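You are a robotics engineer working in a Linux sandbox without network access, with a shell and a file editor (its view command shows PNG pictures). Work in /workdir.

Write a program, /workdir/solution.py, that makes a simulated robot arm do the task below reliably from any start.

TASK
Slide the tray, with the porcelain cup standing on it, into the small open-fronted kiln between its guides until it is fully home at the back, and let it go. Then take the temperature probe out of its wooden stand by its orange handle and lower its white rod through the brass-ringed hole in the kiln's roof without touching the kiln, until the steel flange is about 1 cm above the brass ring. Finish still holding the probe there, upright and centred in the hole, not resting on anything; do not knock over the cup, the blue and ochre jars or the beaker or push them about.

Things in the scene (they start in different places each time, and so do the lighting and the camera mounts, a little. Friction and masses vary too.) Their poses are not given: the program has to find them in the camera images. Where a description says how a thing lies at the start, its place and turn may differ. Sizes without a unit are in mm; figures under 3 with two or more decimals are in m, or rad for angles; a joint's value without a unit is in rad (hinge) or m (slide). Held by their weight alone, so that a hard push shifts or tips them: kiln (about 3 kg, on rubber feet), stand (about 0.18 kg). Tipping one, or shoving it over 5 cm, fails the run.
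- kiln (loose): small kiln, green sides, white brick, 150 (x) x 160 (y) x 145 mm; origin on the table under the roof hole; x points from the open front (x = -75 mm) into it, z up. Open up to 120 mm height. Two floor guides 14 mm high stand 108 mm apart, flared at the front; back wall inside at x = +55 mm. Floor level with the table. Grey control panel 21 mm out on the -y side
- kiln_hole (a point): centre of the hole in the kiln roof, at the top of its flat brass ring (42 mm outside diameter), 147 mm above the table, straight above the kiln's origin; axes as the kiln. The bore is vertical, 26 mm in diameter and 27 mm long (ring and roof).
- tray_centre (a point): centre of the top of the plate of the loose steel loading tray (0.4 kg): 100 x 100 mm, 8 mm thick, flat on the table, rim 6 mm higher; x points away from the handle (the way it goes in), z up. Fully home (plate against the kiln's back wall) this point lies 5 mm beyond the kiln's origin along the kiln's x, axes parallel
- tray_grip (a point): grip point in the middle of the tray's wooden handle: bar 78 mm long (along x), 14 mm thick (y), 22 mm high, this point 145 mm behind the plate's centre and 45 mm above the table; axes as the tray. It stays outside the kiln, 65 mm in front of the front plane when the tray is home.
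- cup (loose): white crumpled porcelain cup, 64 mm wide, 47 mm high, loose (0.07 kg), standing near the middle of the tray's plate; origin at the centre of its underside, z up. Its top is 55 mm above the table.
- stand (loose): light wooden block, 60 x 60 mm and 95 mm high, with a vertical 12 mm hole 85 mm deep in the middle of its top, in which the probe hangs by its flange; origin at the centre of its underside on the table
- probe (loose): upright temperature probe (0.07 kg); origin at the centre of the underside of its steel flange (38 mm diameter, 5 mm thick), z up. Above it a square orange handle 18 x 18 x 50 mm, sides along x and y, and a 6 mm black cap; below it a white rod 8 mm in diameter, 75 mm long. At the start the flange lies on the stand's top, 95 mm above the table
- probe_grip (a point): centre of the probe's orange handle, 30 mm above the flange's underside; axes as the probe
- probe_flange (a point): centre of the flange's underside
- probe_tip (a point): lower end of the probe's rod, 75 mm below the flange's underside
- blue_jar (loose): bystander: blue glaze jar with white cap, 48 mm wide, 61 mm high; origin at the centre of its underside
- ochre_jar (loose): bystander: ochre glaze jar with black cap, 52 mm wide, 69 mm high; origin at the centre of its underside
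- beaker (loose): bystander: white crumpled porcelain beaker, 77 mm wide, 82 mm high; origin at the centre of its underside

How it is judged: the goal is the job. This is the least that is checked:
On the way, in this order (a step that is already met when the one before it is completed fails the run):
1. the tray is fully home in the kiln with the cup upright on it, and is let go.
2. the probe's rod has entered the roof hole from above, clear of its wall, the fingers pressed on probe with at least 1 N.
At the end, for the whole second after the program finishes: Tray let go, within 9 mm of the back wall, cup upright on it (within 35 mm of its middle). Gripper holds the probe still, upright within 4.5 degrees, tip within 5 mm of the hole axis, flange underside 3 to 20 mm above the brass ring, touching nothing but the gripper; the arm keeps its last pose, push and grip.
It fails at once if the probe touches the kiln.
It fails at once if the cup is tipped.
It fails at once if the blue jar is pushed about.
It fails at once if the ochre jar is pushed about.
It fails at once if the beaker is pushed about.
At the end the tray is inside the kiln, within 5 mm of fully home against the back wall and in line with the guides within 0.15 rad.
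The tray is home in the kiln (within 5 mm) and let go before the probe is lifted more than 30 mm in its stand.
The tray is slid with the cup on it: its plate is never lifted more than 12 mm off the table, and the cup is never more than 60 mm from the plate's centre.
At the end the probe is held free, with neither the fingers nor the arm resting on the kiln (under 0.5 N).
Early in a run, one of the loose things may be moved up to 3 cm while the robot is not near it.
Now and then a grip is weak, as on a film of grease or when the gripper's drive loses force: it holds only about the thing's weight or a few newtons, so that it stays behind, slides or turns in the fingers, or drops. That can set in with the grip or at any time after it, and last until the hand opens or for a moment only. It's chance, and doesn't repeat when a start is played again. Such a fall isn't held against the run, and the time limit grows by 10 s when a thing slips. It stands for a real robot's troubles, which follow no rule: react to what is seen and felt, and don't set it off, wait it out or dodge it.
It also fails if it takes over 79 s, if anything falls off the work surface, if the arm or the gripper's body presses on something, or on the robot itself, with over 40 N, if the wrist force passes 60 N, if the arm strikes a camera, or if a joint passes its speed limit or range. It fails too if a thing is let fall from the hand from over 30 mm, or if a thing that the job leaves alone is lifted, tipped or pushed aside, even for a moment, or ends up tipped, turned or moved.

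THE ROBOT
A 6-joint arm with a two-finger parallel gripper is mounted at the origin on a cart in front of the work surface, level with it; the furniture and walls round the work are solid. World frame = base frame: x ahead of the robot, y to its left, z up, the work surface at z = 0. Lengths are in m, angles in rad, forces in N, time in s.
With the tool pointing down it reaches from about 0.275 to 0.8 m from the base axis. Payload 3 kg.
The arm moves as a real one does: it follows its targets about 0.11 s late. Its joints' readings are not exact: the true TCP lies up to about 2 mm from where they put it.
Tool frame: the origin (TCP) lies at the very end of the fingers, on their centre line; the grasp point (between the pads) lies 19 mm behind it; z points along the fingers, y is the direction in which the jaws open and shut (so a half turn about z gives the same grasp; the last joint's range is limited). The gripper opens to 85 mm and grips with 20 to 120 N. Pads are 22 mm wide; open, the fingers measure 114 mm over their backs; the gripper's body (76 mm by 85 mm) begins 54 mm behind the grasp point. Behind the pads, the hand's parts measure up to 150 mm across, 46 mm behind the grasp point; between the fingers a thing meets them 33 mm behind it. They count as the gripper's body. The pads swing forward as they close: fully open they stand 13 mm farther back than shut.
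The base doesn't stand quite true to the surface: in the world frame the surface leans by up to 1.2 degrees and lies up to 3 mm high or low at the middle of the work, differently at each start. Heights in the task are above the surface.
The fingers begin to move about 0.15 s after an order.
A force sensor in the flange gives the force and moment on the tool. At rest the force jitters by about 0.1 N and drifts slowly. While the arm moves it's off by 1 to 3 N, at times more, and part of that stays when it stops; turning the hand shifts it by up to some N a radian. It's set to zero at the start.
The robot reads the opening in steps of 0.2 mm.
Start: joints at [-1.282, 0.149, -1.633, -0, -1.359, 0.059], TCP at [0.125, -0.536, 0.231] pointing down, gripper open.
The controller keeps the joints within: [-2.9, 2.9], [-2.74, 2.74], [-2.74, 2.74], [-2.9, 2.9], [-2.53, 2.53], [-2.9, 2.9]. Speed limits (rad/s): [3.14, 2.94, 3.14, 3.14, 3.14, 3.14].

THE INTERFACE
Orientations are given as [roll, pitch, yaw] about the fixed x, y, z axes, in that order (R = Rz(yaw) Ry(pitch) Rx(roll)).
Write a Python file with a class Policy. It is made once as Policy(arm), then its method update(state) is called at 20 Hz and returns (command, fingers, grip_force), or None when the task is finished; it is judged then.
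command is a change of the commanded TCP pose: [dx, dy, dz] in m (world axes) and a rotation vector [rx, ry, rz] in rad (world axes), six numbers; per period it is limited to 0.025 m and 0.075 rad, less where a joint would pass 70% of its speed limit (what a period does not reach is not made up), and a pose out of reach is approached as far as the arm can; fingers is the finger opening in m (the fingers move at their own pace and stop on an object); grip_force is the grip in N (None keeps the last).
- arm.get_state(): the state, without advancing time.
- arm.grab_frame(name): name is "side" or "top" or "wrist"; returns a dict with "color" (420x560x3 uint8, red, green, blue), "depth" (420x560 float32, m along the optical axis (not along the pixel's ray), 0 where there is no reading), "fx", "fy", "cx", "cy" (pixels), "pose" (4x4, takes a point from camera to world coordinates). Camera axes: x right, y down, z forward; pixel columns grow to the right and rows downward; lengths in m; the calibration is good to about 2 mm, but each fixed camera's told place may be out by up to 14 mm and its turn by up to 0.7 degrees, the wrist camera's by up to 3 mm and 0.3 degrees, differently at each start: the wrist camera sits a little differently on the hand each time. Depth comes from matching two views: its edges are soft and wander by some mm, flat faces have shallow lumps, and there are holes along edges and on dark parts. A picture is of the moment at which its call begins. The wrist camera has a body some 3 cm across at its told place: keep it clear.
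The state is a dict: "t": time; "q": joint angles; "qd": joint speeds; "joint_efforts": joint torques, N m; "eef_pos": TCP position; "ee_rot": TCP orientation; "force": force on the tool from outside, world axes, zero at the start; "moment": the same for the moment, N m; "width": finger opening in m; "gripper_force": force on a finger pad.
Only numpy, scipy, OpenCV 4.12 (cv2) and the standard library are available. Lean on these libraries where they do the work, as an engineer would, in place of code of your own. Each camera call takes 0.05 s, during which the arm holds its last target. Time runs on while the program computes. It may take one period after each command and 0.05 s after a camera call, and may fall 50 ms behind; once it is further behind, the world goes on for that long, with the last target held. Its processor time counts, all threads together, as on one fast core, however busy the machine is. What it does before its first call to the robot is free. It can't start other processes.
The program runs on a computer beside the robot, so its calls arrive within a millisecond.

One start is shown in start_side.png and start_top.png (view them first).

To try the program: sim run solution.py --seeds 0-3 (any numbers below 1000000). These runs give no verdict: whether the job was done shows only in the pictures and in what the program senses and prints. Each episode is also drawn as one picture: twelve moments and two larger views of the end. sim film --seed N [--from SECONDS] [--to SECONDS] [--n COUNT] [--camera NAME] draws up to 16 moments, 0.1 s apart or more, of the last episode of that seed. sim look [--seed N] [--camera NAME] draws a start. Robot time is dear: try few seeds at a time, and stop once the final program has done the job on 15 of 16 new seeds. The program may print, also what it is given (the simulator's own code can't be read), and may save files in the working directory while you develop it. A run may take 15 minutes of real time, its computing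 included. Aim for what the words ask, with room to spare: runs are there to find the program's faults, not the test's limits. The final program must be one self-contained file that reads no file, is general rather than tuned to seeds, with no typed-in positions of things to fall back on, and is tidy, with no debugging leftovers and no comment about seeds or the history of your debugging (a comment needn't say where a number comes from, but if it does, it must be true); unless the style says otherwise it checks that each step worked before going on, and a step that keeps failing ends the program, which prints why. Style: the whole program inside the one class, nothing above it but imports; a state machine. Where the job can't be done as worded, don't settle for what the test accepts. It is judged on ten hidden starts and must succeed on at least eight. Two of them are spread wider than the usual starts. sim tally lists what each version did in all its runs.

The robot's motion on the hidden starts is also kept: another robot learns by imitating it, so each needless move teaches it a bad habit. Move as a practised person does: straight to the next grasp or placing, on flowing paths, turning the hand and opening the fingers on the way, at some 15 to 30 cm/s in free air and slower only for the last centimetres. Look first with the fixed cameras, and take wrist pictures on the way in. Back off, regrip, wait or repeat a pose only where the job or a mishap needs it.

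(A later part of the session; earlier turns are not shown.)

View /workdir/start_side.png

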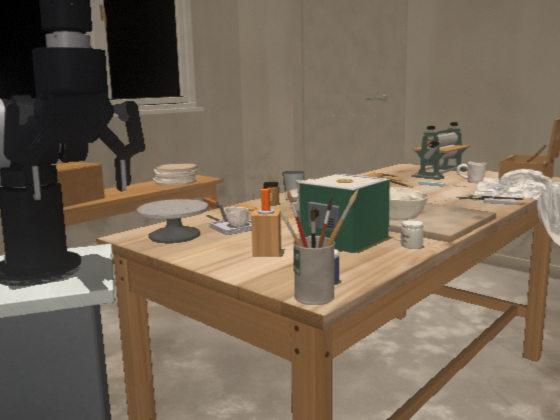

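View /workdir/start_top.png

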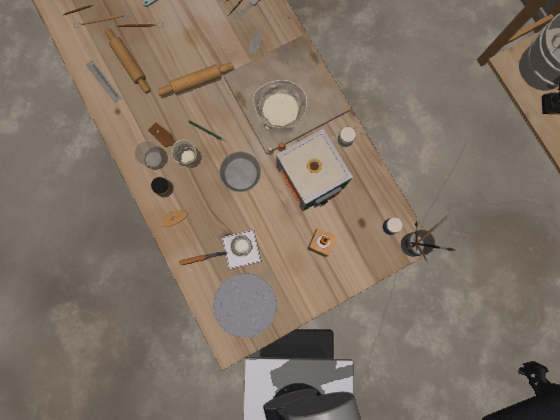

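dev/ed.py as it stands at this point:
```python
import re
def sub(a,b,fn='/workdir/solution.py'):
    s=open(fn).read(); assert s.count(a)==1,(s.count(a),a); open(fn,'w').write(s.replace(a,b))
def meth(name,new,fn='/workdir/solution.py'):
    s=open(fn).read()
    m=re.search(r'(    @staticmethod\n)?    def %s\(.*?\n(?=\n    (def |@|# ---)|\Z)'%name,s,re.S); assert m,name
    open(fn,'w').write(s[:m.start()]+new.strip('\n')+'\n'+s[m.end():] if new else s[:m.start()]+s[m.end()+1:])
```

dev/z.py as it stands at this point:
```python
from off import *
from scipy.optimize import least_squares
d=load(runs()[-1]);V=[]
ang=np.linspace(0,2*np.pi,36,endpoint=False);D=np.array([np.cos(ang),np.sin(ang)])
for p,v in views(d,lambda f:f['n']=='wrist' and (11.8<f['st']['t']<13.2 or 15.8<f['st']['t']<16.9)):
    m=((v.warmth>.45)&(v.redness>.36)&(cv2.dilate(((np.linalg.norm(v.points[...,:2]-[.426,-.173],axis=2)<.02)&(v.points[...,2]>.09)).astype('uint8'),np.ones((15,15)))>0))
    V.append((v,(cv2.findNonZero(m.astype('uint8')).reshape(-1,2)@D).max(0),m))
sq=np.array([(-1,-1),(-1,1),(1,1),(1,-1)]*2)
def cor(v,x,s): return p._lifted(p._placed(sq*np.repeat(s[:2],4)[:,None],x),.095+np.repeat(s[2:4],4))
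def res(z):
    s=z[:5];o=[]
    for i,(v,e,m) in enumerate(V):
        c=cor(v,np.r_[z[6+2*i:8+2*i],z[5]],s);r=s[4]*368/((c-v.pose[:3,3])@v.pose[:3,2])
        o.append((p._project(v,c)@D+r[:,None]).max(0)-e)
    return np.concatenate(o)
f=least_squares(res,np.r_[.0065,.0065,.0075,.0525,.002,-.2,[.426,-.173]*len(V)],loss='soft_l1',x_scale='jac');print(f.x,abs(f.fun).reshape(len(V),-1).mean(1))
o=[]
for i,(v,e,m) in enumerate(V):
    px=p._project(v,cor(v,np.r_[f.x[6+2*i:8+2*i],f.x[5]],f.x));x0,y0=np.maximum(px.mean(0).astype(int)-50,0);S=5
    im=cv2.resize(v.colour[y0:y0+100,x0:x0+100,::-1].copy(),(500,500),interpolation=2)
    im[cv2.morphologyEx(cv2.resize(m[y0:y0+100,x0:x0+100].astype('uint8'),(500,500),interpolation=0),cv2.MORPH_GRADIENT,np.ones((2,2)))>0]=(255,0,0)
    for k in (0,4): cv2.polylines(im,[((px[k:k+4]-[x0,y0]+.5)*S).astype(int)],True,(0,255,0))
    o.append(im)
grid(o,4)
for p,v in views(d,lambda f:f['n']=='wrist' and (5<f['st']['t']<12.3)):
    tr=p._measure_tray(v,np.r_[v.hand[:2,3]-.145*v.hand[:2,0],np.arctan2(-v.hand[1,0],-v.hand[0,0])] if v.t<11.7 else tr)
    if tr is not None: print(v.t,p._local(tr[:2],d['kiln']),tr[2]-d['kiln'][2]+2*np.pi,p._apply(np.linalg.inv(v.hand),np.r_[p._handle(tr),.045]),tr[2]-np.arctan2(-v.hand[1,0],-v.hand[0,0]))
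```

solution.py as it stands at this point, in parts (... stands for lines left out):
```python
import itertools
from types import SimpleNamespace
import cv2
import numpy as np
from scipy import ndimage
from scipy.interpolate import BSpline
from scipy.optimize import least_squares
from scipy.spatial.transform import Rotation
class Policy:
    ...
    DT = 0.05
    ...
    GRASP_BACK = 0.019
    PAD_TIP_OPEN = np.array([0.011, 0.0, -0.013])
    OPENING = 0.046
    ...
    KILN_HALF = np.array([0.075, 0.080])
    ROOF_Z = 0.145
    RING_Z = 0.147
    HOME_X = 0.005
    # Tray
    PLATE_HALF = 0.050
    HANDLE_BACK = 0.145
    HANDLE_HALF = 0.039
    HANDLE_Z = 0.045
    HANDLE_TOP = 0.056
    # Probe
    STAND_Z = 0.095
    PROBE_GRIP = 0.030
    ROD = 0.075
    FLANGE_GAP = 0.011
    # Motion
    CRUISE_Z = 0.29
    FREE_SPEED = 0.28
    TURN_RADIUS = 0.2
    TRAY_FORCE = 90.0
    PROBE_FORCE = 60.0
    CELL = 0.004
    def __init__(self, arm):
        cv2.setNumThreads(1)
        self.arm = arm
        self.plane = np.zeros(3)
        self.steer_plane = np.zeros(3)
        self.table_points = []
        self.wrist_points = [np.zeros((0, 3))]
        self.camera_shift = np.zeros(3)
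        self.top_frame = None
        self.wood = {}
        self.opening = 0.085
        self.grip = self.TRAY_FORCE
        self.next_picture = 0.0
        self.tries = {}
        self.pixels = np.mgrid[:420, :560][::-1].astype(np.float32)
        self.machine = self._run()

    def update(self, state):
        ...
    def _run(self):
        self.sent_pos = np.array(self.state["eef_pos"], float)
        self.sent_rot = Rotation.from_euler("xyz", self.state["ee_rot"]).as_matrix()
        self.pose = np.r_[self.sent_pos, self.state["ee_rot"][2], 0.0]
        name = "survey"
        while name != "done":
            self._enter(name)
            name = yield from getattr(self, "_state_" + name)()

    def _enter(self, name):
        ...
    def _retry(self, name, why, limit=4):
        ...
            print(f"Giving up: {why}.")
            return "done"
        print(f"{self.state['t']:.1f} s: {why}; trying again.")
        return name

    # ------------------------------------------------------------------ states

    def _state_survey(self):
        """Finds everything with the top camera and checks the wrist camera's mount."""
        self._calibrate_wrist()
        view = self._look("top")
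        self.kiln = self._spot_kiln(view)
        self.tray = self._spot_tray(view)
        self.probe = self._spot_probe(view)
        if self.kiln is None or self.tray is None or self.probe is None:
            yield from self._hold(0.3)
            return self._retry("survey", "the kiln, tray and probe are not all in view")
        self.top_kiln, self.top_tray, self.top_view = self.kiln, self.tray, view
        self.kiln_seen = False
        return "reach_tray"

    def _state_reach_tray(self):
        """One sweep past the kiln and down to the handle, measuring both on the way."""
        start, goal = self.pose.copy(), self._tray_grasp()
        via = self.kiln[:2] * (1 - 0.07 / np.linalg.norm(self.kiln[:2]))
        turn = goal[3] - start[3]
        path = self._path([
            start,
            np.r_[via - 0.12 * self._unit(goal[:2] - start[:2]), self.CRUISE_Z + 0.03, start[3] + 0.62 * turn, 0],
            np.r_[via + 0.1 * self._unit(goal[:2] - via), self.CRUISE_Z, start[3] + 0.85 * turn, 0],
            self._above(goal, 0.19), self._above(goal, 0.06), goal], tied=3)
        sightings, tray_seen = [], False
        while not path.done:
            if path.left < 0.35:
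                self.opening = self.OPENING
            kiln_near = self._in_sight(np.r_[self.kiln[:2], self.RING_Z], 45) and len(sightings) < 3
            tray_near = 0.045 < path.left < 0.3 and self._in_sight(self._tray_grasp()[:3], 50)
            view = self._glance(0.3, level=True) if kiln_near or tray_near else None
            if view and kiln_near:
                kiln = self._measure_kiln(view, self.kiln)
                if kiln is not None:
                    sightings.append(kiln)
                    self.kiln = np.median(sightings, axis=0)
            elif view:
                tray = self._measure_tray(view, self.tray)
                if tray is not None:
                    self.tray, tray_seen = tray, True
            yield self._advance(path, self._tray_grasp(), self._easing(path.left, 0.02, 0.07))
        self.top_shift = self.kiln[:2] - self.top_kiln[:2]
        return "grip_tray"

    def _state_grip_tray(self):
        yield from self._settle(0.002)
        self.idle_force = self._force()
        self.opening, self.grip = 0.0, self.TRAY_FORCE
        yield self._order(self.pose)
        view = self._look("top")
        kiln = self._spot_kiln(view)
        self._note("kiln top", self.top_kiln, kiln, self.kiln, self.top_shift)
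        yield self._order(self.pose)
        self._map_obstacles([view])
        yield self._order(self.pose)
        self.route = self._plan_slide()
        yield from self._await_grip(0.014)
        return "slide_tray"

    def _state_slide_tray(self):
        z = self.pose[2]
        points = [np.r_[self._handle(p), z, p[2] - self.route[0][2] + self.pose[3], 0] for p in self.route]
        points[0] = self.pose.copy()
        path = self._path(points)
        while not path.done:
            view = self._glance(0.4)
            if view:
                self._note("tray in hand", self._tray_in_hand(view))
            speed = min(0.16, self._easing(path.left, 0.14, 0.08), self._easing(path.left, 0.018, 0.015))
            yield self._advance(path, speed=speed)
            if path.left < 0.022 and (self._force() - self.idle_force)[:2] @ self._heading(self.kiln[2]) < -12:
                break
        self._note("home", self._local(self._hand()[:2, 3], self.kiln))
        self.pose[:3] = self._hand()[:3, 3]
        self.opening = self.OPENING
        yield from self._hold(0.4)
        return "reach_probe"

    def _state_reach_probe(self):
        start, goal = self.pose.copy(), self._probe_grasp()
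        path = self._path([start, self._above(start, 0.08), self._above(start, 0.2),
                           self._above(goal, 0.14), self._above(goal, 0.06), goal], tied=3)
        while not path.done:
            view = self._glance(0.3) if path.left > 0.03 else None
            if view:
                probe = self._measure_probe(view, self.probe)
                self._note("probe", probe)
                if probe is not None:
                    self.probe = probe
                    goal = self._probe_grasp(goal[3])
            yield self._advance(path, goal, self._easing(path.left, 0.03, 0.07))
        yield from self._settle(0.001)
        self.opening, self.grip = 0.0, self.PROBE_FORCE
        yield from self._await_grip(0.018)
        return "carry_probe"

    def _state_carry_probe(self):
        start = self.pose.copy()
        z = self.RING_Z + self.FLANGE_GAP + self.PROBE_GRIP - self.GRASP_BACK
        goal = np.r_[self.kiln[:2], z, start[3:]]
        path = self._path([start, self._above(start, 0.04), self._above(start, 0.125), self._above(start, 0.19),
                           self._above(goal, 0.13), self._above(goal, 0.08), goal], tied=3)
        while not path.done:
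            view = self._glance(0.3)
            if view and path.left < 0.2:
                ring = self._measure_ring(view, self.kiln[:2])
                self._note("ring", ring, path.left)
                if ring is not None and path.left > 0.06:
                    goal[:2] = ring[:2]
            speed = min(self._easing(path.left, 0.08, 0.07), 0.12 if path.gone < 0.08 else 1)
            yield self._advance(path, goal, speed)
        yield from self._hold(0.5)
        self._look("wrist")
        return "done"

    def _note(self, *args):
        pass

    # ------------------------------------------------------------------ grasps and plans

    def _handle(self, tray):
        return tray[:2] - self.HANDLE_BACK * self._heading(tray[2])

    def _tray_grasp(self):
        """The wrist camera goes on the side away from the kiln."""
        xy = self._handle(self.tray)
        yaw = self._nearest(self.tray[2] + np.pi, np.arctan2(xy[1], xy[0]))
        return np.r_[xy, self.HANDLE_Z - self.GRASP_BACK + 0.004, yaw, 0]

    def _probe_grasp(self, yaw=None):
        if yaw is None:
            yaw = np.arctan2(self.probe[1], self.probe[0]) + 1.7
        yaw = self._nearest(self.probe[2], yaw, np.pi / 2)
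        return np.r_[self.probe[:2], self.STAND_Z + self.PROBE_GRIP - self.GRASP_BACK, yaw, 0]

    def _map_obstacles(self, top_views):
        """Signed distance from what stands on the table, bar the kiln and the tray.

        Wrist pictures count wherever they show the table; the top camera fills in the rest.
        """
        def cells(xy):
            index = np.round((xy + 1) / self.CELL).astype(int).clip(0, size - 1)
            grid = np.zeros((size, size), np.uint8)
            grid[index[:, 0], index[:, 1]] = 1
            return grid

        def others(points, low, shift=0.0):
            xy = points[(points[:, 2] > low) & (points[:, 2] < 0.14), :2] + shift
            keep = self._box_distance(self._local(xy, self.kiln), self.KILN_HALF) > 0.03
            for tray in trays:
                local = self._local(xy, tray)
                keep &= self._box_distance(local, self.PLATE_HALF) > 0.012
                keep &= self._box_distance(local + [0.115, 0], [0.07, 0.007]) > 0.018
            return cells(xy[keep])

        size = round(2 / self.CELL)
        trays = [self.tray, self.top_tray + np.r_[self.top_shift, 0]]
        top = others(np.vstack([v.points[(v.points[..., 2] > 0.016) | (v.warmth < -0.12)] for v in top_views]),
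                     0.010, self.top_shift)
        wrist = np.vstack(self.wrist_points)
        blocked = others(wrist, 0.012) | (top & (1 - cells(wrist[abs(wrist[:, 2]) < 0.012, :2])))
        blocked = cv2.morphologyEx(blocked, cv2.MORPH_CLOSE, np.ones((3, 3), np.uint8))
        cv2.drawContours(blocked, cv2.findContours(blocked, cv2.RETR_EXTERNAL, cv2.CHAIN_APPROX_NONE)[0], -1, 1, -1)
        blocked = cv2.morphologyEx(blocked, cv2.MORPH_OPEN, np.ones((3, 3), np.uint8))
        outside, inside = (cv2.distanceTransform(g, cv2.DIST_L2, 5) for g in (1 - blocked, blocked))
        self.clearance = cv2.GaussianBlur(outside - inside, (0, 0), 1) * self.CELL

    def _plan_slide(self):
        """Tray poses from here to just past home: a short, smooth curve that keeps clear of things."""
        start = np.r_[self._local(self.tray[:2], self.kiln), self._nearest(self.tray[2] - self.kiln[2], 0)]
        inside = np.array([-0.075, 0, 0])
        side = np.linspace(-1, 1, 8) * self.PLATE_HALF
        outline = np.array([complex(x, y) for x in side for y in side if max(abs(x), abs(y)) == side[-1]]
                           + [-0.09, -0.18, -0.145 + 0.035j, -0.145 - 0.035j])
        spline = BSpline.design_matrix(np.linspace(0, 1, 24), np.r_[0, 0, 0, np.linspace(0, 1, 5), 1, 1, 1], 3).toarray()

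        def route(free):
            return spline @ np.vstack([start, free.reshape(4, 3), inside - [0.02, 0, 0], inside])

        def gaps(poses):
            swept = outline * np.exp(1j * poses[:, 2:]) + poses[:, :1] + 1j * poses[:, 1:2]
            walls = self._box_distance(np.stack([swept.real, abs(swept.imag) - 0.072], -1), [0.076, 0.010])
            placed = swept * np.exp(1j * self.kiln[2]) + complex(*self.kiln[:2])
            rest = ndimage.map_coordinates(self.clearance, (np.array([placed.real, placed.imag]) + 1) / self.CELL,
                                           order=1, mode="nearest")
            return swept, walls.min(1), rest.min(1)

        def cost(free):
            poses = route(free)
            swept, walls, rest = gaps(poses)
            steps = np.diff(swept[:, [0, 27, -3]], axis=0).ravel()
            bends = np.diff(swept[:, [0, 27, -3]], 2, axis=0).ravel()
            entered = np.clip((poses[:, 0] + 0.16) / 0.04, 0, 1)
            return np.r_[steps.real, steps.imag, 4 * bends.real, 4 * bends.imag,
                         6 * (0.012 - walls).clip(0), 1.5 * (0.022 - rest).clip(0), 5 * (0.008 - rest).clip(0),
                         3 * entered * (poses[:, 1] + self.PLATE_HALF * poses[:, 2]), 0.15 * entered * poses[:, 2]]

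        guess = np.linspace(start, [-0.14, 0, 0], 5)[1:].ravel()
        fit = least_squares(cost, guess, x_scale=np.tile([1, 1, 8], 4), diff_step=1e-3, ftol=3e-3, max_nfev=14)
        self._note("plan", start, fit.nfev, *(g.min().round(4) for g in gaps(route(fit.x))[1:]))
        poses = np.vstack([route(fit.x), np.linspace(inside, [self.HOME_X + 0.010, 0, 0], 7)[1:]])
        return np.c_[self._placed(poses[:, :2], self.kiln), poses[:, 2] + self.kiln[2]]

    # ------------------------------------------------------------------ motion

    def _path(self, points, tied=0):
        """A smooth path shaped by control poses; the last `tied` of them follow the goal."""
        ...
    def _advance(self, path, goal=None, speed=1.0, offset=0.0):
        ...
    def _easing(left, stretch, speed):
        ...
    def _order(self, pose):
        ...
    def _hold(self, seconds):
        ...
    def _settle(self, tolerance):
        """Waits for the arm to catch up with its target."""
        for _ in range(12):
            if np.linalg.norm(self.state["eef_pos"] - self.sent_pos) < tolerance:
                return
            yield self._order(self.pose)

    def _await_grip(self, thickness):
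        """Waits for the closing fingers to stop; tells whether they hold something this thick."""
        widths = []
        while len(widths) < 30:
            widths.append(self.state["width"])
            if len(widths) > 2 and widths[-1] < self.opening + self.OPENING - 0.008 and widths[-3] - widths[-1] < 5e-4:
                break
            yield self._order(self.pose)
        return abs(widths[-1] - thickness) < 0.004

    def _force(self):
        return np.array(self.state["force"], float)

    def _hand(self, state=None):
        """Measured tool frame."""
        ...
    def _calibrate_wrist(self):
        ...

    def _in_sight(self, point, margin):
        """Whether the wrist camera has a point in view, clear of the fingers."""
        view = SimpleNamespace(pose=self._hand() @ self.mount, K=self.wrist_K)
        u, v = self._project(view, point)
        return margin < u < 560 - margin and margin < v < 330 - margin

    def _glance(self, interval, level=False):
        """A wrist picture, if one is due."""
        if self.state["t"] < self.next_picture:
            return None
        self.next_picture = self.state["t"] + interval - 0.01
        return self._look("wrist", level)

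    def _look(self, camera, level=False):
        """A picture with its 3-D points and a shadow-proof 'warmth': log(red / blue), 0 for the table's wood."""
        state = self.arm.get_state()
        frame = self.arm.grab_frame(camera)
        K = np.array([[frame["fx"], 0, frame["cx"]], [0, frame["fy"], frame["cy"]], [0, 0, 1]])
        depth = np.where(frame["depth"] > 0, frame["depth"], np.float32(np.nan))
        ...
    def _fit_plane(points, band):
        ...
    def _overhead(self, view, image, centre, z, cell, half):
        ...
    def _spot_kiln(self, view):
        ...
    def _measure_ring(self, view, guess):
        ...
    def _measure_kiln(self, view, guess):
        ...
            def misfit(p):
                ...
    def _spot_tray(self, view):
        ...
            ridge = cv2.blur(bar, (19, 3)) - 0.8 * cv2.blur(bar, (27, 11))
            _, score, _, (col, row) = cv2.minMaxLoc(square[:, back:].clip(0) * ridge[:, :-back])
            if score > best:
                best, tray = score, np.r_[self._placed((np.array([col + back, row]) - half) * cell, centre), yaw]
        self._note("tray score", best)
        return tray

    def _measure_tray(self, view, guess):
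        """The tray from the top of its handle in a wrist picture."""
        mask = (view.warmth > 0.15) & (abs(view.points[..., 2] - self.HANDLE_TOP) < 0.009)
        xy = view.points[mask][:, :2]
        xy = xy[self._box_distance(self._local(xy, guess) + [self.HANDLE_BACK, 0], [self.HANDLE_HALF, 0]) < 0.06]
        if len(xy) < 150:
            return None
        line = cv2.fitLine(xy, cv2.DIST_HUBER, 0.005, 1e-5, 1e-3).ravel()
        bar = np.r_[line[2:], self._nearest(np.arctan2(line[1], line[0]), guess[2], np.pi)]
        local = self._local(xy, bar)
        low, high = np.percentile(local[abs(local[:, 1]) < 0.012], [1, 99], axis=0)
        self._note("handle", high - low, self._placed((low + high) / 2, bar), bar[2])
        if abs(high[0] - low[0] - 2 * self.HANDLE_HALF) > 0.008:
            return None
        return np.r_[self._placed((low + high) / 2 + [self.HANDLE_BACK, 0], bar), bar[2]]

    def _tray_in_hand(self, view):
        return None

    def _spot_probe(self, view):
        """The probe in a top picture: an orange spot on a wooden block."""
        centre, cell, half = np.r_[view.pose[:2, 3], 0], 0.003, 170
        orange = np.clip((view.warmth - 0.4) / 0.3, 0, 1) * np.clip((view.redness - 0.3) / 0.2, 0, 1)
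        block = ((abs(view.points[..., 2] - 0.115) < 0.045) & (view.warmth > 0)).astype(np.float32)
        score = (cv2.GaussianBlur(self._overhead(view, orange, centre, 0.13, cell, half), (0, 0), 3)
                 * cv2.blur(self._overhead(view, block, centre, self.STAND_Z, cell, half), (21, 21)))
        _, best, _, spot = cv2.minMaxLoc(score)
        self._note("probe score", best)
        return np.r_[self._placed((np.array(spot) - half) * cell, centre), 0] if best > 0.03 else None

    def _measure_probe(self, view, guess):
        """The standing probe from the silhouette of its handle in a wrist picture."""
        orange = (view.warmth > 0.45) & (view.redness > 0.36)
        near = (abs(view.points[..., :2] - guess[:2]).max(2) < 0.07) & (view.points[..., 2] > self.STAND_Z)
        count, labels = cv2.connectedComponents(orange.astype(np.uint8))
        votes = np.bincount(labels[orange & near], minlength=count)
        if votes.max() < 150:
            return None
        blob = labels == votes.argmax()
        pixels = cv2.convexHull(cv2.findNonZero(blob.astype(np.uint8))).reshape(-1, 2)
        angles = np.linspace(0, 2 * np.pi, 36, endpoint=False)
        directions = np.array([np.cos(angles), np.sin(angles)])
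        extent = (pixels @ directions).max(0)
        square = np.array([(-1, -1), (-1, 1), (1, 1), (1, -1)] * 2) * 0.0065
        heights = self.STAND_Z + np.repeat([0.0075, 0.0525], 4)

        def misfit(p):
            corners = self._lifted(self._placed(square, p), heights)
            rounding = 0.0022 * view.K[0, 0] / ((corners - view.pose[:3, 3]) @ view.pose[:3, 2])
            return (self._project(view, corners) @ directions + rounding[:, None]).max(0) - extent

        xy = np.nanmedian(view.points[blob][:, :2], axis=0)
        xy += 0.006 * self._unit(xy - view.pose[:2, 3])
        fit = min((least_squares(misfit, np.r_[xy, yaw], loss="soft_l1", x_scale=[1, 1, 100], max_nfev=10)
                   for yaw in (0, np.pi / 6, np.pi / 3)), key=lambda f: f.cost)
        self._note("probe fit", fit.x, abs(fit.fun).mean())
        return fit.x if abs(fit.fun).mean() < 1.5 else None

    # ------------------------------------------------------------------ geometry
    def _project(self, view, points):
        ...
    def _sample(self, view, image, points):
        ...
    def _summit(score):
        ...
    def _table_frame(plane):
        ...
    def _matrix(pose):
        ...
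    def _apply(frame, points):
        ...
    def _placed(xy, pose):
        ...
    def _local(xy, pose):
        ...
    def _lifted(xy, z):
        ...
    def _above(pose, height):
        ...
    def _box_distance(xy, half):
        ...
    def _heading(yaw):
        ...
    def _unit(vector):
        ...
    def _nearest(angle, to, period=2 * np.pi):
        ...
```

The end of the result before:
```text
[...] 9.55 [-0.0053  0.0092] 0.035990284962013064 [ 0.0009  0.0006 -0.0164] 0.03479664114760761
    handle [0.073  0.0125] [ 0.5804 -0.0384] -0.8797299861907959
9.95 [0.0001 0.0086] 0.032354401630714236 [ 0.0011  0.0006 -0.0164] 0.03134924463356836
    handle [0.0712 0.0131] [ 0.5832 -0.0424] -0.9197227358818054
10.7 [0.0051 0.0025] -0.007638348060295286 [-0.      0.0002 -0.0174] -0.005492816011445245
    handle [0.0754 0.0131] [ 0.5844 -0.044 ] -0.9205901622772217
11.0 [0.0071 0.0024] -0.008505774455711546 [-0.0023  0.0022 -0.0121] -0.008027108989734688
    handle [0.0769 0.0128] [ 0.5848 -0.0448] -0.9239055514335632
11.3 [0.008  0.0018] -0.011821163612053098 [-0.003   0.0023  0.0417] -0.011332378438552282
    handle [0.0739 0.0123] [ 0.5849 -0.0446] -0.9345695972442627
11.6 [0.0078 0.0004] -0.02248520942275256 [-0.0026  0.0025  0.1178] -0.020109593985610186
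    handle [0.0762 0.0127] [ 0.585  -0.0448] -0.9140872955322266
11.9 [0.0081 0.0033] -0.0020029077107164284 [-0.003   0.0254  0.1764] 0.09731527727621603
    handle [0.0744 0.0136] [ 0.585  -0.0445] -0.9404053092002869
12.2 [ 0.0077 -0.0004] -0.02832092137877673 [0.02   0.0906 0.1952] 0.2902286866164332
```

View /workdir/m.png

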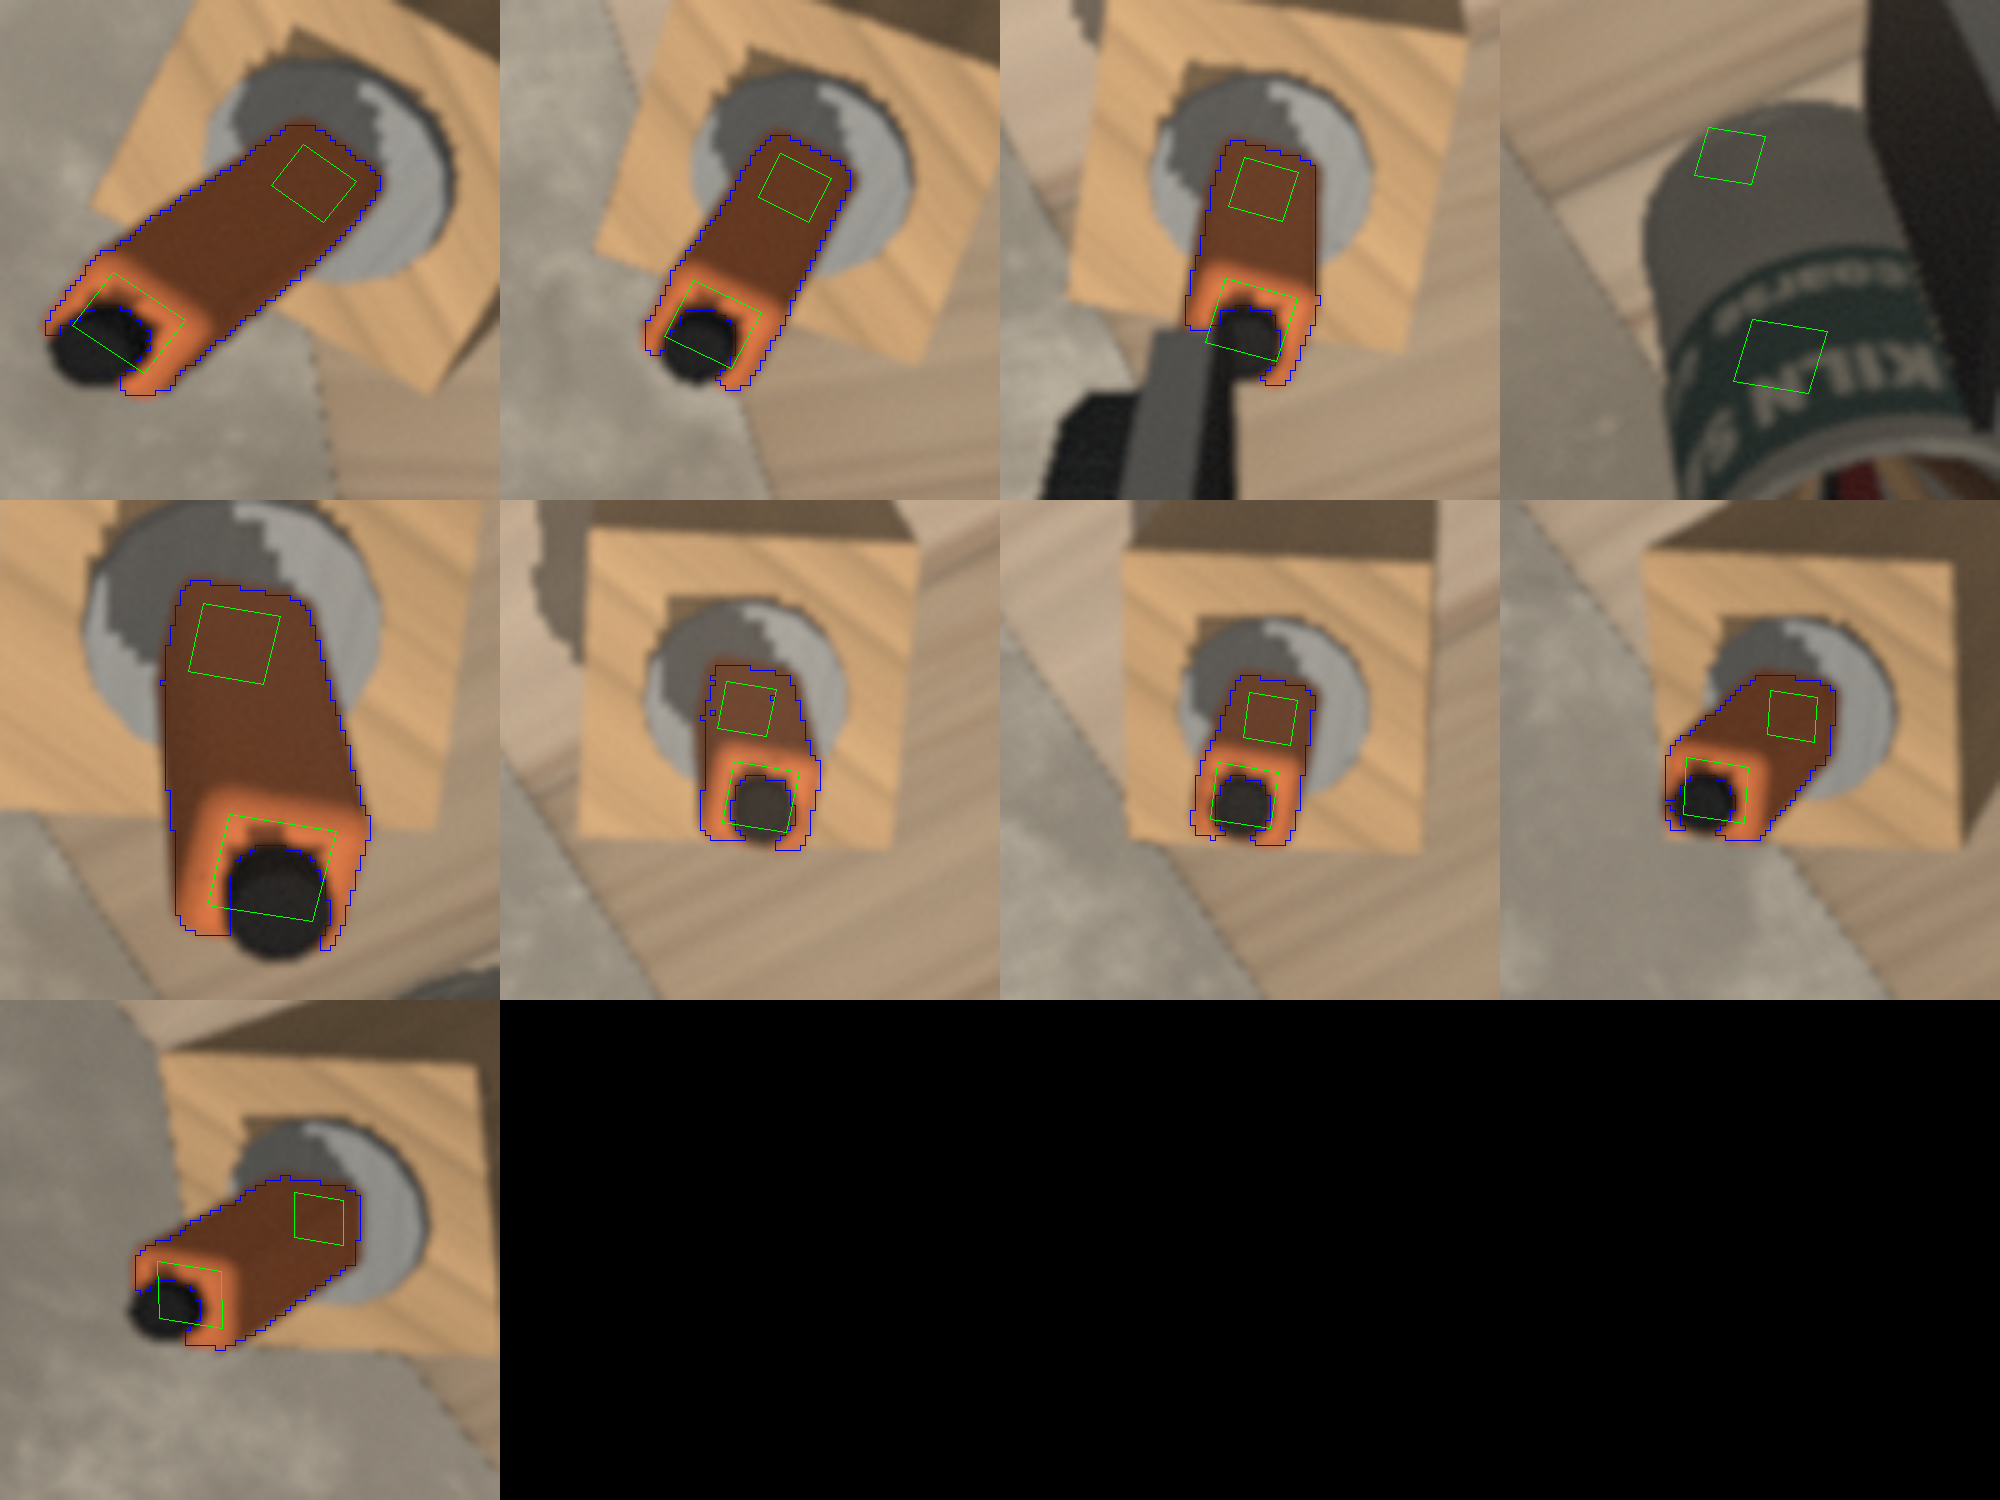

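```bash
cd /workdir/dev; python3 - <<'E'
s=open('z.py').read()
s=s.replace("sq=np.array","V=[V[i] for i in (0,1,4,5,6,7,8)]\nsq=np.array").replace("z[6+2*i:8+2*i]","z[6:8]").replace("f.x[6+2*i:8+2*i]","f.x[6:8]").replace("[.426,-.173]*len(V)","[.426,-.173,0]").replace(".max(0)-e)",".max(0)-e-z[8])")
open('z.py','w').write(s[:s.index('grid(o,4)')])
E
python3 z.py
```

```text
[ 0.0052  0.0056  0.005   0.0489  0.0039 -0.179   0.4256 -0.1752  1.6397] [0.5932 0.2514 0.4271 0.2447 0.2924 0.1909 0.8222]
```

```bash
cd /workdir/dev; cat > e1.py <<'E'
from ed import *
meth('_state_survey','''
    def _state_survey(self):
        """Finds everything with the top camera."""
        view = self._look("top")
        self.kiln, self.tray, self.probe = self._spot_kiln(view), self._spot_tray(view), self._spot_probe(view)
        if self.kiln is None or self.tray is None or self.probe is None:
            yield from self._hold(0.3)
            return self._retry("survey", "the kiln, tray and probe are not all in view")
        self.first = SimpleNamespace(view=view, kiln=self.kiln, tray=self.tray)
        return "reach_tray"
''')
sub('''        name = "survey"
''','''        self.start_yaw = self.pose[3]
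        self._calibrate_wrist()
        name = "survey"
''')
meth('_state_reach_tray','''
    def _state_reach_tray(self):
        """One sweep past the kiln and down to the tray's handle, measuring both on the way."""
        start, goal = self.pose.copy(), self._tray_grasp()
        via = self.kiln[:2] * (1 - 0.07 / np.linalg.norm(self.kiln[:2]))
        turn = goal[3] - start[3]
        path = self._path([
            start, *([self._above(start, 0.1), self._above(start, 0.22)] if start[2] < 0.18 else []),
            np.r_[via - 0.1 * self._unit(goal[:2] - start[:2]), self.CRUISE_Z + 0.02, start[3] + 0.62 * turn, 0],
            np.r_[via + 0.1 * self._unit(goal[:2] - via), self.CRUISE_Z, start[3] + 0.85 * turn, 0],
            self._above(goal, 0.19), self._above(goal, 0.06), goal], tied=3)
        self.wrist_points, kilns, trays = [], [], []
        while not path.done:
            if path.left < 0.35:
                self.opening = self.OPENING
            want_kiln = len(kilns) < 3 and self._in_sight(np.r_[self.kiln[:2], self.RING_Z], 50)
            want_tray = 0.06 < path.left < 0.33 and self._in_sight(np.r_[goal[:2], self.HANDLE_TOP], 50)
            view = self._glance(0.3, mapping=True) if want_kiln or want_tray else None
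            if view and want_kiln:
                self.kiln = self._agreed(kilns, self._measure_kiln(view, self.kiln), self.kiln)
            if view and want_tray:
                self.tray = self._agreed(trays, self._measure_tray(view, self.tray), self.tray)
                goal = self._tray_grasp()
            if path.left < 0.06 and not (kilns and trays):
                return self._retry("reach_tray", "the wrist camera did not find the kiln and the tray", 2)
            yield self._advance(path, goal, self._easing(path.left, 0.015, 0.08))
        return "grip_tray"
''')
meth('_state_grip_tray','''
    def _state_grip_tray(self):
        """Closes on the handle; meanwhile checks that nothing has moved and plans the slide."""
        self.opening, self.grip = 0.0, self.TRAY_FORCE
        yield self._order(self.pose)
        if self.clearance is None:
            self._check_scene()
        yield self._order(self.pose)
        self._tare()
        self.route = self._plan_slide()
        if not (yield from self._await_grip(self.HANDLE_WIDTH)):
            return self._retry("regrip_tray", "the fingers missed the tray's handle")
        return "slide_tray"

    def _state_slide_tray(self):
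        """Slides the tray along its route, without leaning on it, until it meets the back wall."""
        turn = self.route[:, 2] - self.route[0, 2]
        path = self._path([self.pose] + [np.r_[self._handle(p), self.pose[2], self.pose[3] + t, 0]
                                         for p, t in zip(self.route[1:], turn[1:])])
        ahead, aside = self._heading(self.kiln[2]), self._heading(self.kiln[2] + np.pi / 2)
        give, pushes, width, held = np.array([0, 0, 0.001, 0, 0]), [], self.state["width"], None
        self.next_picture = 0.0
        overrun = 0
        while overrun < 6:
            force = self._force()
            to_go = self.HOME_X - self.HANDLE_BACK - self._local(self._hand()[:2, 3], self.kiln)[0]
            pushes.append(-force[:2] @ ahead)
            give[2] = np.clip(give[2] + 4e-5 * (force[2] + 0.5), -0.002, 0.006)
            if to_go < 0.13:
                side = force[:2] @ aside
                give[:2] += 1e-4 * (side - np.clip(side, -3, 3)) * aside
            drag = np.median(pushes[-30:])
            if to_go < 0.007 and min(pushes[-2:]) > min(drag, 6) + 5:
                self._note("! home", to_go, drag, pushes[-3:], give)
                return "release_tray"
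            if np.linalg.norm(force[:2]) > 17:
                return self._retry("back_off", "the tray is caught on something", 3)
            view = self._glance(0.4)
            now = self._tray_in_hand(view) if view else None
            held = now if held is None else held
            slid = now is not None and (abs(now - held) > [0.004, 0.04]).any()
            if slid or abs(self.state["width"] - width) > 0.002:
                return self._retry("regrip_tray", "the tray slipped in the fingers", 6)
            overrun += path.done
            speed = min(0.17, self._easing(path.left, 0.145, 0.1), self._easing(to_go, 0.02, 0.025))
            yield self._advance(path, speed=speed, offset=give)
        return self._retry("regrip_tray", "the tray did not meet the back wall")

    def _state_regrip_tray(self):
        """Opens the hand, sees where the handle lies now and takes it afresh."""
        yield from self._let_go()
        hand = self._hand()
        guess = np.r_[hand[:2, 3] - self.HANDLE_BACK * hand[:2, 0], self.pose[3] + np.pi]
        tray = self._measure_tray(self._look("wrist"), guess)
        self.tray = guess if tray is None else tray
        goal = self._tray_grasp()
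        if tray is None or np.linalg.norm(goal[:2] - self.pose[:2]) > 0.045:
            return "reach_tray"
        yield from self._follow([self.pose, (self.pose + goal) / 2, goal], 0.1)
        return "grip_tray"

    def _state_back_off(self):
        """Draws the tray back from what stopped it and lets go, to look at the kiln again."""
        self._stop()
        back = np.r_[0.025 * self._heading(self.pose[3]), 0, 0, 0]
        yield from self._follow([self.pose, self.pose + back / 2, self.pose + back], 0.08)
        yield from self._hold(0.15)
        yield from self._let_go()
        self.tray = np.r_[self.pose[:2] - self.HANDLE_BACK * self._heading(self.pose[3]), self.pose[3] + np.pi]
        self.first.kiln, self.clearance = None, None
        return "reach_tray"

    def _state_release_tray(self):
        yield from self._let_go()
        self.tray = np.r_[self._placed(np.array([self.HOME_X, 0]), self.kiln), self.kiln[2]]
        self.tray_checked = False
        return "reach_probe"
''')
meth('_state_slide_tray_x','') if 0 else None
s=open('/workdir/solution.py').read()
i=s.index('    def _state_slide_tray(self):\n        z = self.pose[2]');j=s.index('    def _note(')
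s=s[:i]+'''    def _state_reach_probe(self):
        """Up from the tray, seeing that it stayed home, and down round the probe's handle."""
        start, goal = self.pose.copy(), self._probe_grasp()
        path = self._path([start, self._above(start, 0.08), np.r_[start[:2], max(start[2] + 0.08, 0.22), start[3:]],
                           self._above(goal, 0.13), self._above(goal, 0.06), goal], tied=3)
        probes = []
        while not path.done:
            want_tray = not self.tray_checked and path.gone > 0.03
            want_probe = 0.045 < path.left < 0.25 and self._in_sight(np.r_[goal[:2], goal[2] + 0.02], 25)
            view = self._glance(0.25) if want_tray or want_probe else None
            if view and want_tray:
                tray = self._measure_tray(view, self.tray)
                self.tray_checked = tray is not None or path.gone > 0.2
                self._note("! tray", tray if tray is None else (self._local(tray[:2], self.kiln), tray[2] - self.kiln[2]))
                if tray is not None and self._local(tray[:2], self.kiln)[0] < self.HOME_X - 0.005:
                    self.tray = tray
                    return self._retry("reach_tray", "the tray is not home", 2)
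            if view and want_probe:
                self.probe = self._agreed(probes, self._measure_probe(view, self.probe), self.probe)
                goal = self._probe_grasp(goal[3])
            if path.left < 0.06 and not probes:
                return self._retry("reach_probe", "the wrist camera did not find the probe", 1)
            yield self._advance(path, goal, self._easing(path.left, 0.02, 0.08))
        return "grip_probe"

    def _state_grip_probe(self):
        self.opening, self.grip = 0.0, self.PROBE_FORCE
        if not (yield from self._await_grip(self.PROBE_WIDTH)):
            yield from self._let_go()
            return self._retry("reach_probe", "the fingers missed the probe's handle")
        return "carry_probe"

    def _state_carry_probe(self):
        start = self.pose.copy()
        z = self.RING_Z + self.FLANGE_GAP + self.PROBE_GRIP - self.GRASP_BACK
        goal = np.r_[self.kiln[:2], z, start[3:]]
        path = self._path([start, self._above(start, 0.04), self._above(start, 0.125), self._above(start, 0.18),
                           self._above(goal, 0.125), self._above(goal, 0.08), goal], tied=3)
        while not path.done:
            view = self._glance(0.3)
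            if view and path.left < 0.2:
                ring = self._measure_ring(view, self.kiln[:2])
                self._note("ring", ring, path.left)
                if ring is not None and path.left > 0.06:
                    goal[:2] = ring[:2]
            speed = min(self._easing(path.left, 0.08, 0.07), 0.12 if path.gone < 0.08 else 1)
            yield self._advance(path, goal, speed)
        yield from self._hold(0.5)
        return "done"

'''+s[j:]
open('/workdir/solution.py','w').write(s)
sub("    HANDLE_Z = 0.045\n","    HANDLE_WIDTH = 0.014\n    HANDLE_Z = 0.045\n")
sub("    ROD = 0.075\n","    PROBE_WIDTH = 0.018\n    ROD = 0.075\n")
sub("        self.wrist_points = [np.zeros((0, 3))]\n","        self.clearance = None\n")
sub("    def _map_obstacles(self, top_views):",'''    def _check_scene(self):
        """A second top picture: follows a kiln or stand that was moved, then maps the table."""
        view, first = self._look("top"), self.first
        kiln, probe = self._spot_kiln(view), self._spot_probe(view)
        if first.kiln is not None:
            if kiln is not None and np.linalg.norm(kiln[:2] - first.kiln[:2]) > 0.004:
                moved = np.r_[kiln[:2] - first.kiln[:2], self._nearest(kiln[2] - first.kiln[2], 0)]
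                expected = kiln[:2] + self._handle(self.tray) - self._handle(first.tray)
                self.kiln = min((self.kiln, self.kiln + moved), key=lambda k: np.linalg.norm(k[:2] - expected))
                self._note("! kiln moved", moved, self.kiln[:2] - expected)
            self.top_shift = self.kiln[:2] - (first.kiln if kiln is None else kiln)[:2]
            first.own = first.kiln + np.r_[self.top_shift, 0], first.tray + np.r_[self.top_shift, 0]
            self.probe[:2] += self.top_shift
        if probe is not None:
            self.probe[:2] = probe[:2] + self.top_shift
        self._note("! scene", self.kiln, self.tray, self.probe, self.top_shift, kiln is not None, self.plane, self.camera_shift)
        self._map_obstacles()

    def _map_obstacles(self):''')
sub('''            keep = self._box_distance(self._local(xy, self.kiln), self.KILN_HALF) > 0.03
            for tray in trays:
                local = self._local(xy, tray)
''','''            keep = np.ones(len(xy), bool)
            for kiln, tray in ((self.kiln, self.tray), self.first.own):
                local = self._local(xy, tray)
                keep &= self._box_distance(self._local(xy, kiln), self.KILN_HALF) > 0.03
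''')
sub('''        trays = [self.tray, self.top_tray + np.r_[self.top_shift, 0]]
        top = others(np.vstack([v.points[(v.points[..., 2] > 0.016) | (v.warmth < -0.12)] for v in top_views]),
                     0.010, self.top_shift)
''','''        view = self.first.view
        top = others(view.points[(view.points[..., 2] > 0.016) | (view.warmth < -0.12)], 0.010, self.top_shift)
''')
sub('''        outside, inside = (''','''        cv2.circle(blocked, np.round((self.probe[1::-1] + 1) / self.CELL).astype(int), round(0.036 / self.CELL), 1, -1)
        outside, inside = (''')
sub('''        inside = np.array([-0.075, 0, 0])
''','''        inside, end = np.array([-0.075, 0, 0]), np.array([self.HOME_X + 0.018, 0, 0])
''')
sub('''        guess = np.linspace(start, [-0.14, 0, 0], 5)[1:].ravel()
        fit = least_squares(cost, guess, x_scale=np.tile([1, 1, 8], 4), diff_step=1e-3, ftol=3e-3, max_nfev=14)
        self._note("plan", start, fit.nfev, *(g.min().round(4) for g in gaps(route(fit.x))[1:]))
        poses = np.vstack([route(fit.x), np.linspace(inside, [self.HOME_X + 0.010, 0, 0], 7)[1:]])
''','''        if start[0] < -0.12:
            guess = np.linspace(start, [max(-0.14, start[0] + 0.01), 0, 0], 5)[1:].ravel()
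            fit = least_squares(cost, guess, x_scale=np.tile([1, 1, 8], 4), ftol=3e-3, max_nfev=14)
            self._note("! plan", start, fit.nfev, *(g.min().round(4) for g in gaps(route(fit.x))[1:]))
            poses = np.vstack([route(fit.x), np.linspace(inside, end, 7)[1:]])
        else:
            poses = np.vstack([start, np.linspace([start[0], 0, 0], end, 7)[1:]])
''')
meth('_settle','''
    def _follow(self, points, speed):
        path = self._path(points)
        while not path.done:
            yield self._advance(path, speed=speed)

    def _stop(self):
        """Takes the target back to where the hand is, which ends any push."""
        self.pose[:3] = self._hand()[:3, 3]

    def _let_go(self):
        self._stop()
        self.opening = self.OPENING
        for _ in range(15):
            yield self._order(self.pose)
            if self.state["width"] > 0.028:
                return
''')
meth('_await_grip','''
    def _await_grip(self, thickness):
        """Waits for the closing fingers to stop; tells whether they hold something this thick."""
        for _ in range(20):
            before = self.state["width"]
            yield self._order(self.pose)
            if self.state["width"] < thickness + 0.004 and before - self.state["width"] < 5e-4:
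                break
        return abs(self.state["width"] - thickness) < 0.004
''')
meth('_force','''
    def _tare(self):
        """Splits the idle reading into a part that turns with the hand and a vertical part."""
        x, y, z = self.state["force"]
        self.force_zero = complex(x, y) / (np.exp(1j * self.pose[3]) - np.exp(1j * self.start_yaw)), z

    def _force(self):
        x, y, z = self.state["force"]
        level = complex(x, y) - self.force_zero[0] * (np.exp(1j * self.state["ee_rot"][2]) - np.exp(1j * self.start_yaw))
        return np.array([level.real, level.imag, z - self.force_zero[1]])
''')
s=open('/workdir/solution.py').read()
s=s.replace('level=False','mapping=False').replace('"wrist", level)','"wrist", mapping)').replace('if level:','if mapping:')
open('/workdir/solution.py','w').write(s)
meth('_tray_in_hand','''
    def _tray_in_hand(self, view):
        """How far along the fingers the handle sits and how it is turned."""
        guess = np.r_[view.hand[:2, 3] - self.HANDLE_BACK * view.hand[:2, 0], np.arctan2(*-view.hand[1::-1, 0])]
        tray = self._measure_tray(view, guess, whole=False)
        if tray is None:
            return None
        return np.array([self._local(self._handle(tray), guess)[0], tray[2] - guess[2]])

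    @staticmethod
    def _agreed(sightings, new, otherwise):
        """Adds a sighting; returns the median of the last few that agree with the newest."""
        if new is None:
            return otherwise
        sightings[:] = [s for s in sightings[-2:] if np.linalg.norm(s[:2] - new[:2]) < 0.006] + [new]
        return np.median(sightings, axis=0)
''')
sub('''def _measure_tray(self, view, guess):
        """The tray from the top of its handle in a wrist picture."""''','''def _measure_tray(self, view, guess, whole=True):
        """The tray from the top of its handle in a wrist picture, or just from the handle's free end."""''')
sub('''        if abs(high[0] - low[0] - 2 * self.HANDLE_HALF) > 0.008:
''','''        if not whole:
            high[0] = low[0] + 2 * self.HANDLE_HALF
        if abs(high[0] - low[0] - 2 * self.HANDLE_HALF) > 0.008:
''')
sub('''        square = np.array([(-1, -1), (-1, 1), (1, 1), (1, -1)] * 2) * 0.0065
        heights = self.STAND_Z + np.repeat([0.0075, 0.0525], 4)
''','''        square = np.array([(-1, -1), (-1, 1), (1, 1), (1, -1)] * 2) * 0.0054
        xy = np.nanmedian(view.points[blob][:, :2], axis=0)
        xy += 0.006 * self._unit(xy - view.pose[:2, 3])
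        around = view.points[near][abs(np.linalg.norm(view.points[near][:, :2] - xy, axis=1) - 0.025) < 0.003, 2]
        heights = np.median(around) + np.repeat([0.0075, 0.051], 4)
        self._note("stand", np.median(around))
''')
sub('''        xy = np.nanmedian(view.points[blob][:, :2], axis=0)
        xy += 0.006 * self._unit(xy - view.pose[:2, 3])
        fit = min''','''        fit = min''')
sub("(view.points[..., 2] > self.STAND_Z)","(view.points[..., 2] > self.STAND_Z - 0.01)")
sub("rounding = 0.0022 * view.K[0, 0] / ((corners - view.pose[:3, 3]) @ view.pose[:3, 2])","rounding = 0.0037 * view.K[0, 0] / ((corners - view.pose[:3, 3]) @ view.pose[:3, 2]) - 1.5")
sub("return fit.x if abs(fit.fun).mean() < 1.5 else None","return np.r_[fit.x[:2], self._nearest(fit.x[2], guess[2], np.pi / 2)] if abs(fit.fun).mean() < 1.8 else None")
E
python3 e1.py; cd ..; sim run dev/h.py --seeds 1-3
```

```text
seed 1: ran (18.83 s, 0.08 s of it while the program computed)
  peaks (forces smoothed over 0.04 s; joint_speed as a share of its limit): {'wrist_N': 16.94, 'joint_speed': 0.3}
  printed:
    data/run_16180452837 end 17.3833 carry_probe
    5.33 ! kiln moved [ 0.0229 -0.0099 -0.0007] [0.0014 0.0008]
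    5.33 ! scene [ 0.666  -0.1553  5.3741] [ 0.5712  0.0565 -1.5117] [ 0.4281 -0.1712  0.    ] [ 0.0095 -0.0174] True [-0.0207 -0.0027  0.0022] [0.004  0.0023 0.003 ]
    5.43 ! plan [-0.2253  0.0554 -0.6025] 9 0.0119 0.0084
    9.18 ! home -0.004437126156051907 0.9691114844483494 [np.float64(0.4788322827690612), np.float64(7.0986897323845435), np.float64(7.551291292820693)] [0.     0.     0.0022 0.     0.    ]
    9.78 ! tray (array([0.007 , 0.0009]), np.float64(0.007951165651338243))
seed 2: ran (18.77 s, 0.12 s of it while the program computed)
  peaks (forces smoothed over 0.04 s; joint_speed as a share of its limit): {'wrist_N': 11.62, 'joint_speed': 0.29}
  printed:
    data/run_16187768106 end 17.325 carry_probe
    5.22 ! kiln moved [ 0.015   0.0101 -0.0042] [-0.0008  0.0018]
    5.22 ! scene [ 0.6776 -0.0575  5.1111] [ 0.4314  0.0683 -2.0952] [ 0.456  -0.0734  0.    ] [-0.0102 -0.0026] True [ 0.0024  0.0131 -0.0037] [ 0.0045 -0.0001  0.0029]
    5.33 ! plan [-0.2115 -0.1781 -0.9231] 9 0.0111 -0.0044
    9.18 ! home -0.002247701772739613 0.3835901469216503 [np.float64(1.6327258270860951), np.float64(9.111449141578523), np.float64(10.10004967642559)] [0.     0.     0.0004 0.     0.    ]
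    9.78 ! tray (array([0.0076, 0.0009]), np.float64(-0.0012339697267913508))
seed 3: ran (18.25 s, 0.1 s of it while the program computed)
  peaks (forces smoothed over 0.04 s; joint_speed as a share of its limit): {'wrist_N': 16.14, 'joint_speed': 0.27}
  printed:
    data/run_16177762811 end 16.8 carry_probe
    5.25 ! kiln moved [ 0.0211 -0.0083 -0.0032] [0.0001 0.0039]
    5.25 ! scene [ 0.6367 -0.0807  5.2578] [ 0.5532  0.074  -1.5753] [ 0.4169 -0.0859  0.    ] [-0.0021  0.0138] True [ 0.0145  0.0061 -0.0055] [0.0027 0.0002 0.0039]
    5.35 ! plan [-0.1756  0.0089 -0.5499] 4 0.0118 0.0391
    8.75 ! home -0.0033156723475531724 -0.36147886090461023 [np.float64(0.31526139280364407), np.float64(13.738168485343074), np.float64(15.976860591579129)] [0.     0.     0.0018 0.     0.    ]
    9.35 ! tray (array([ 0.0077, -0.0005]), np.float64(-0.00359831649206388))
seed 1 drawn, picture: /workdir/pics/film_18_1.png
seed 2 drawn, picture: /workdir/pics/film_18_2.png
seed 3 drawn, picture: /workdir/pics/film_18_3.png
3 run
```

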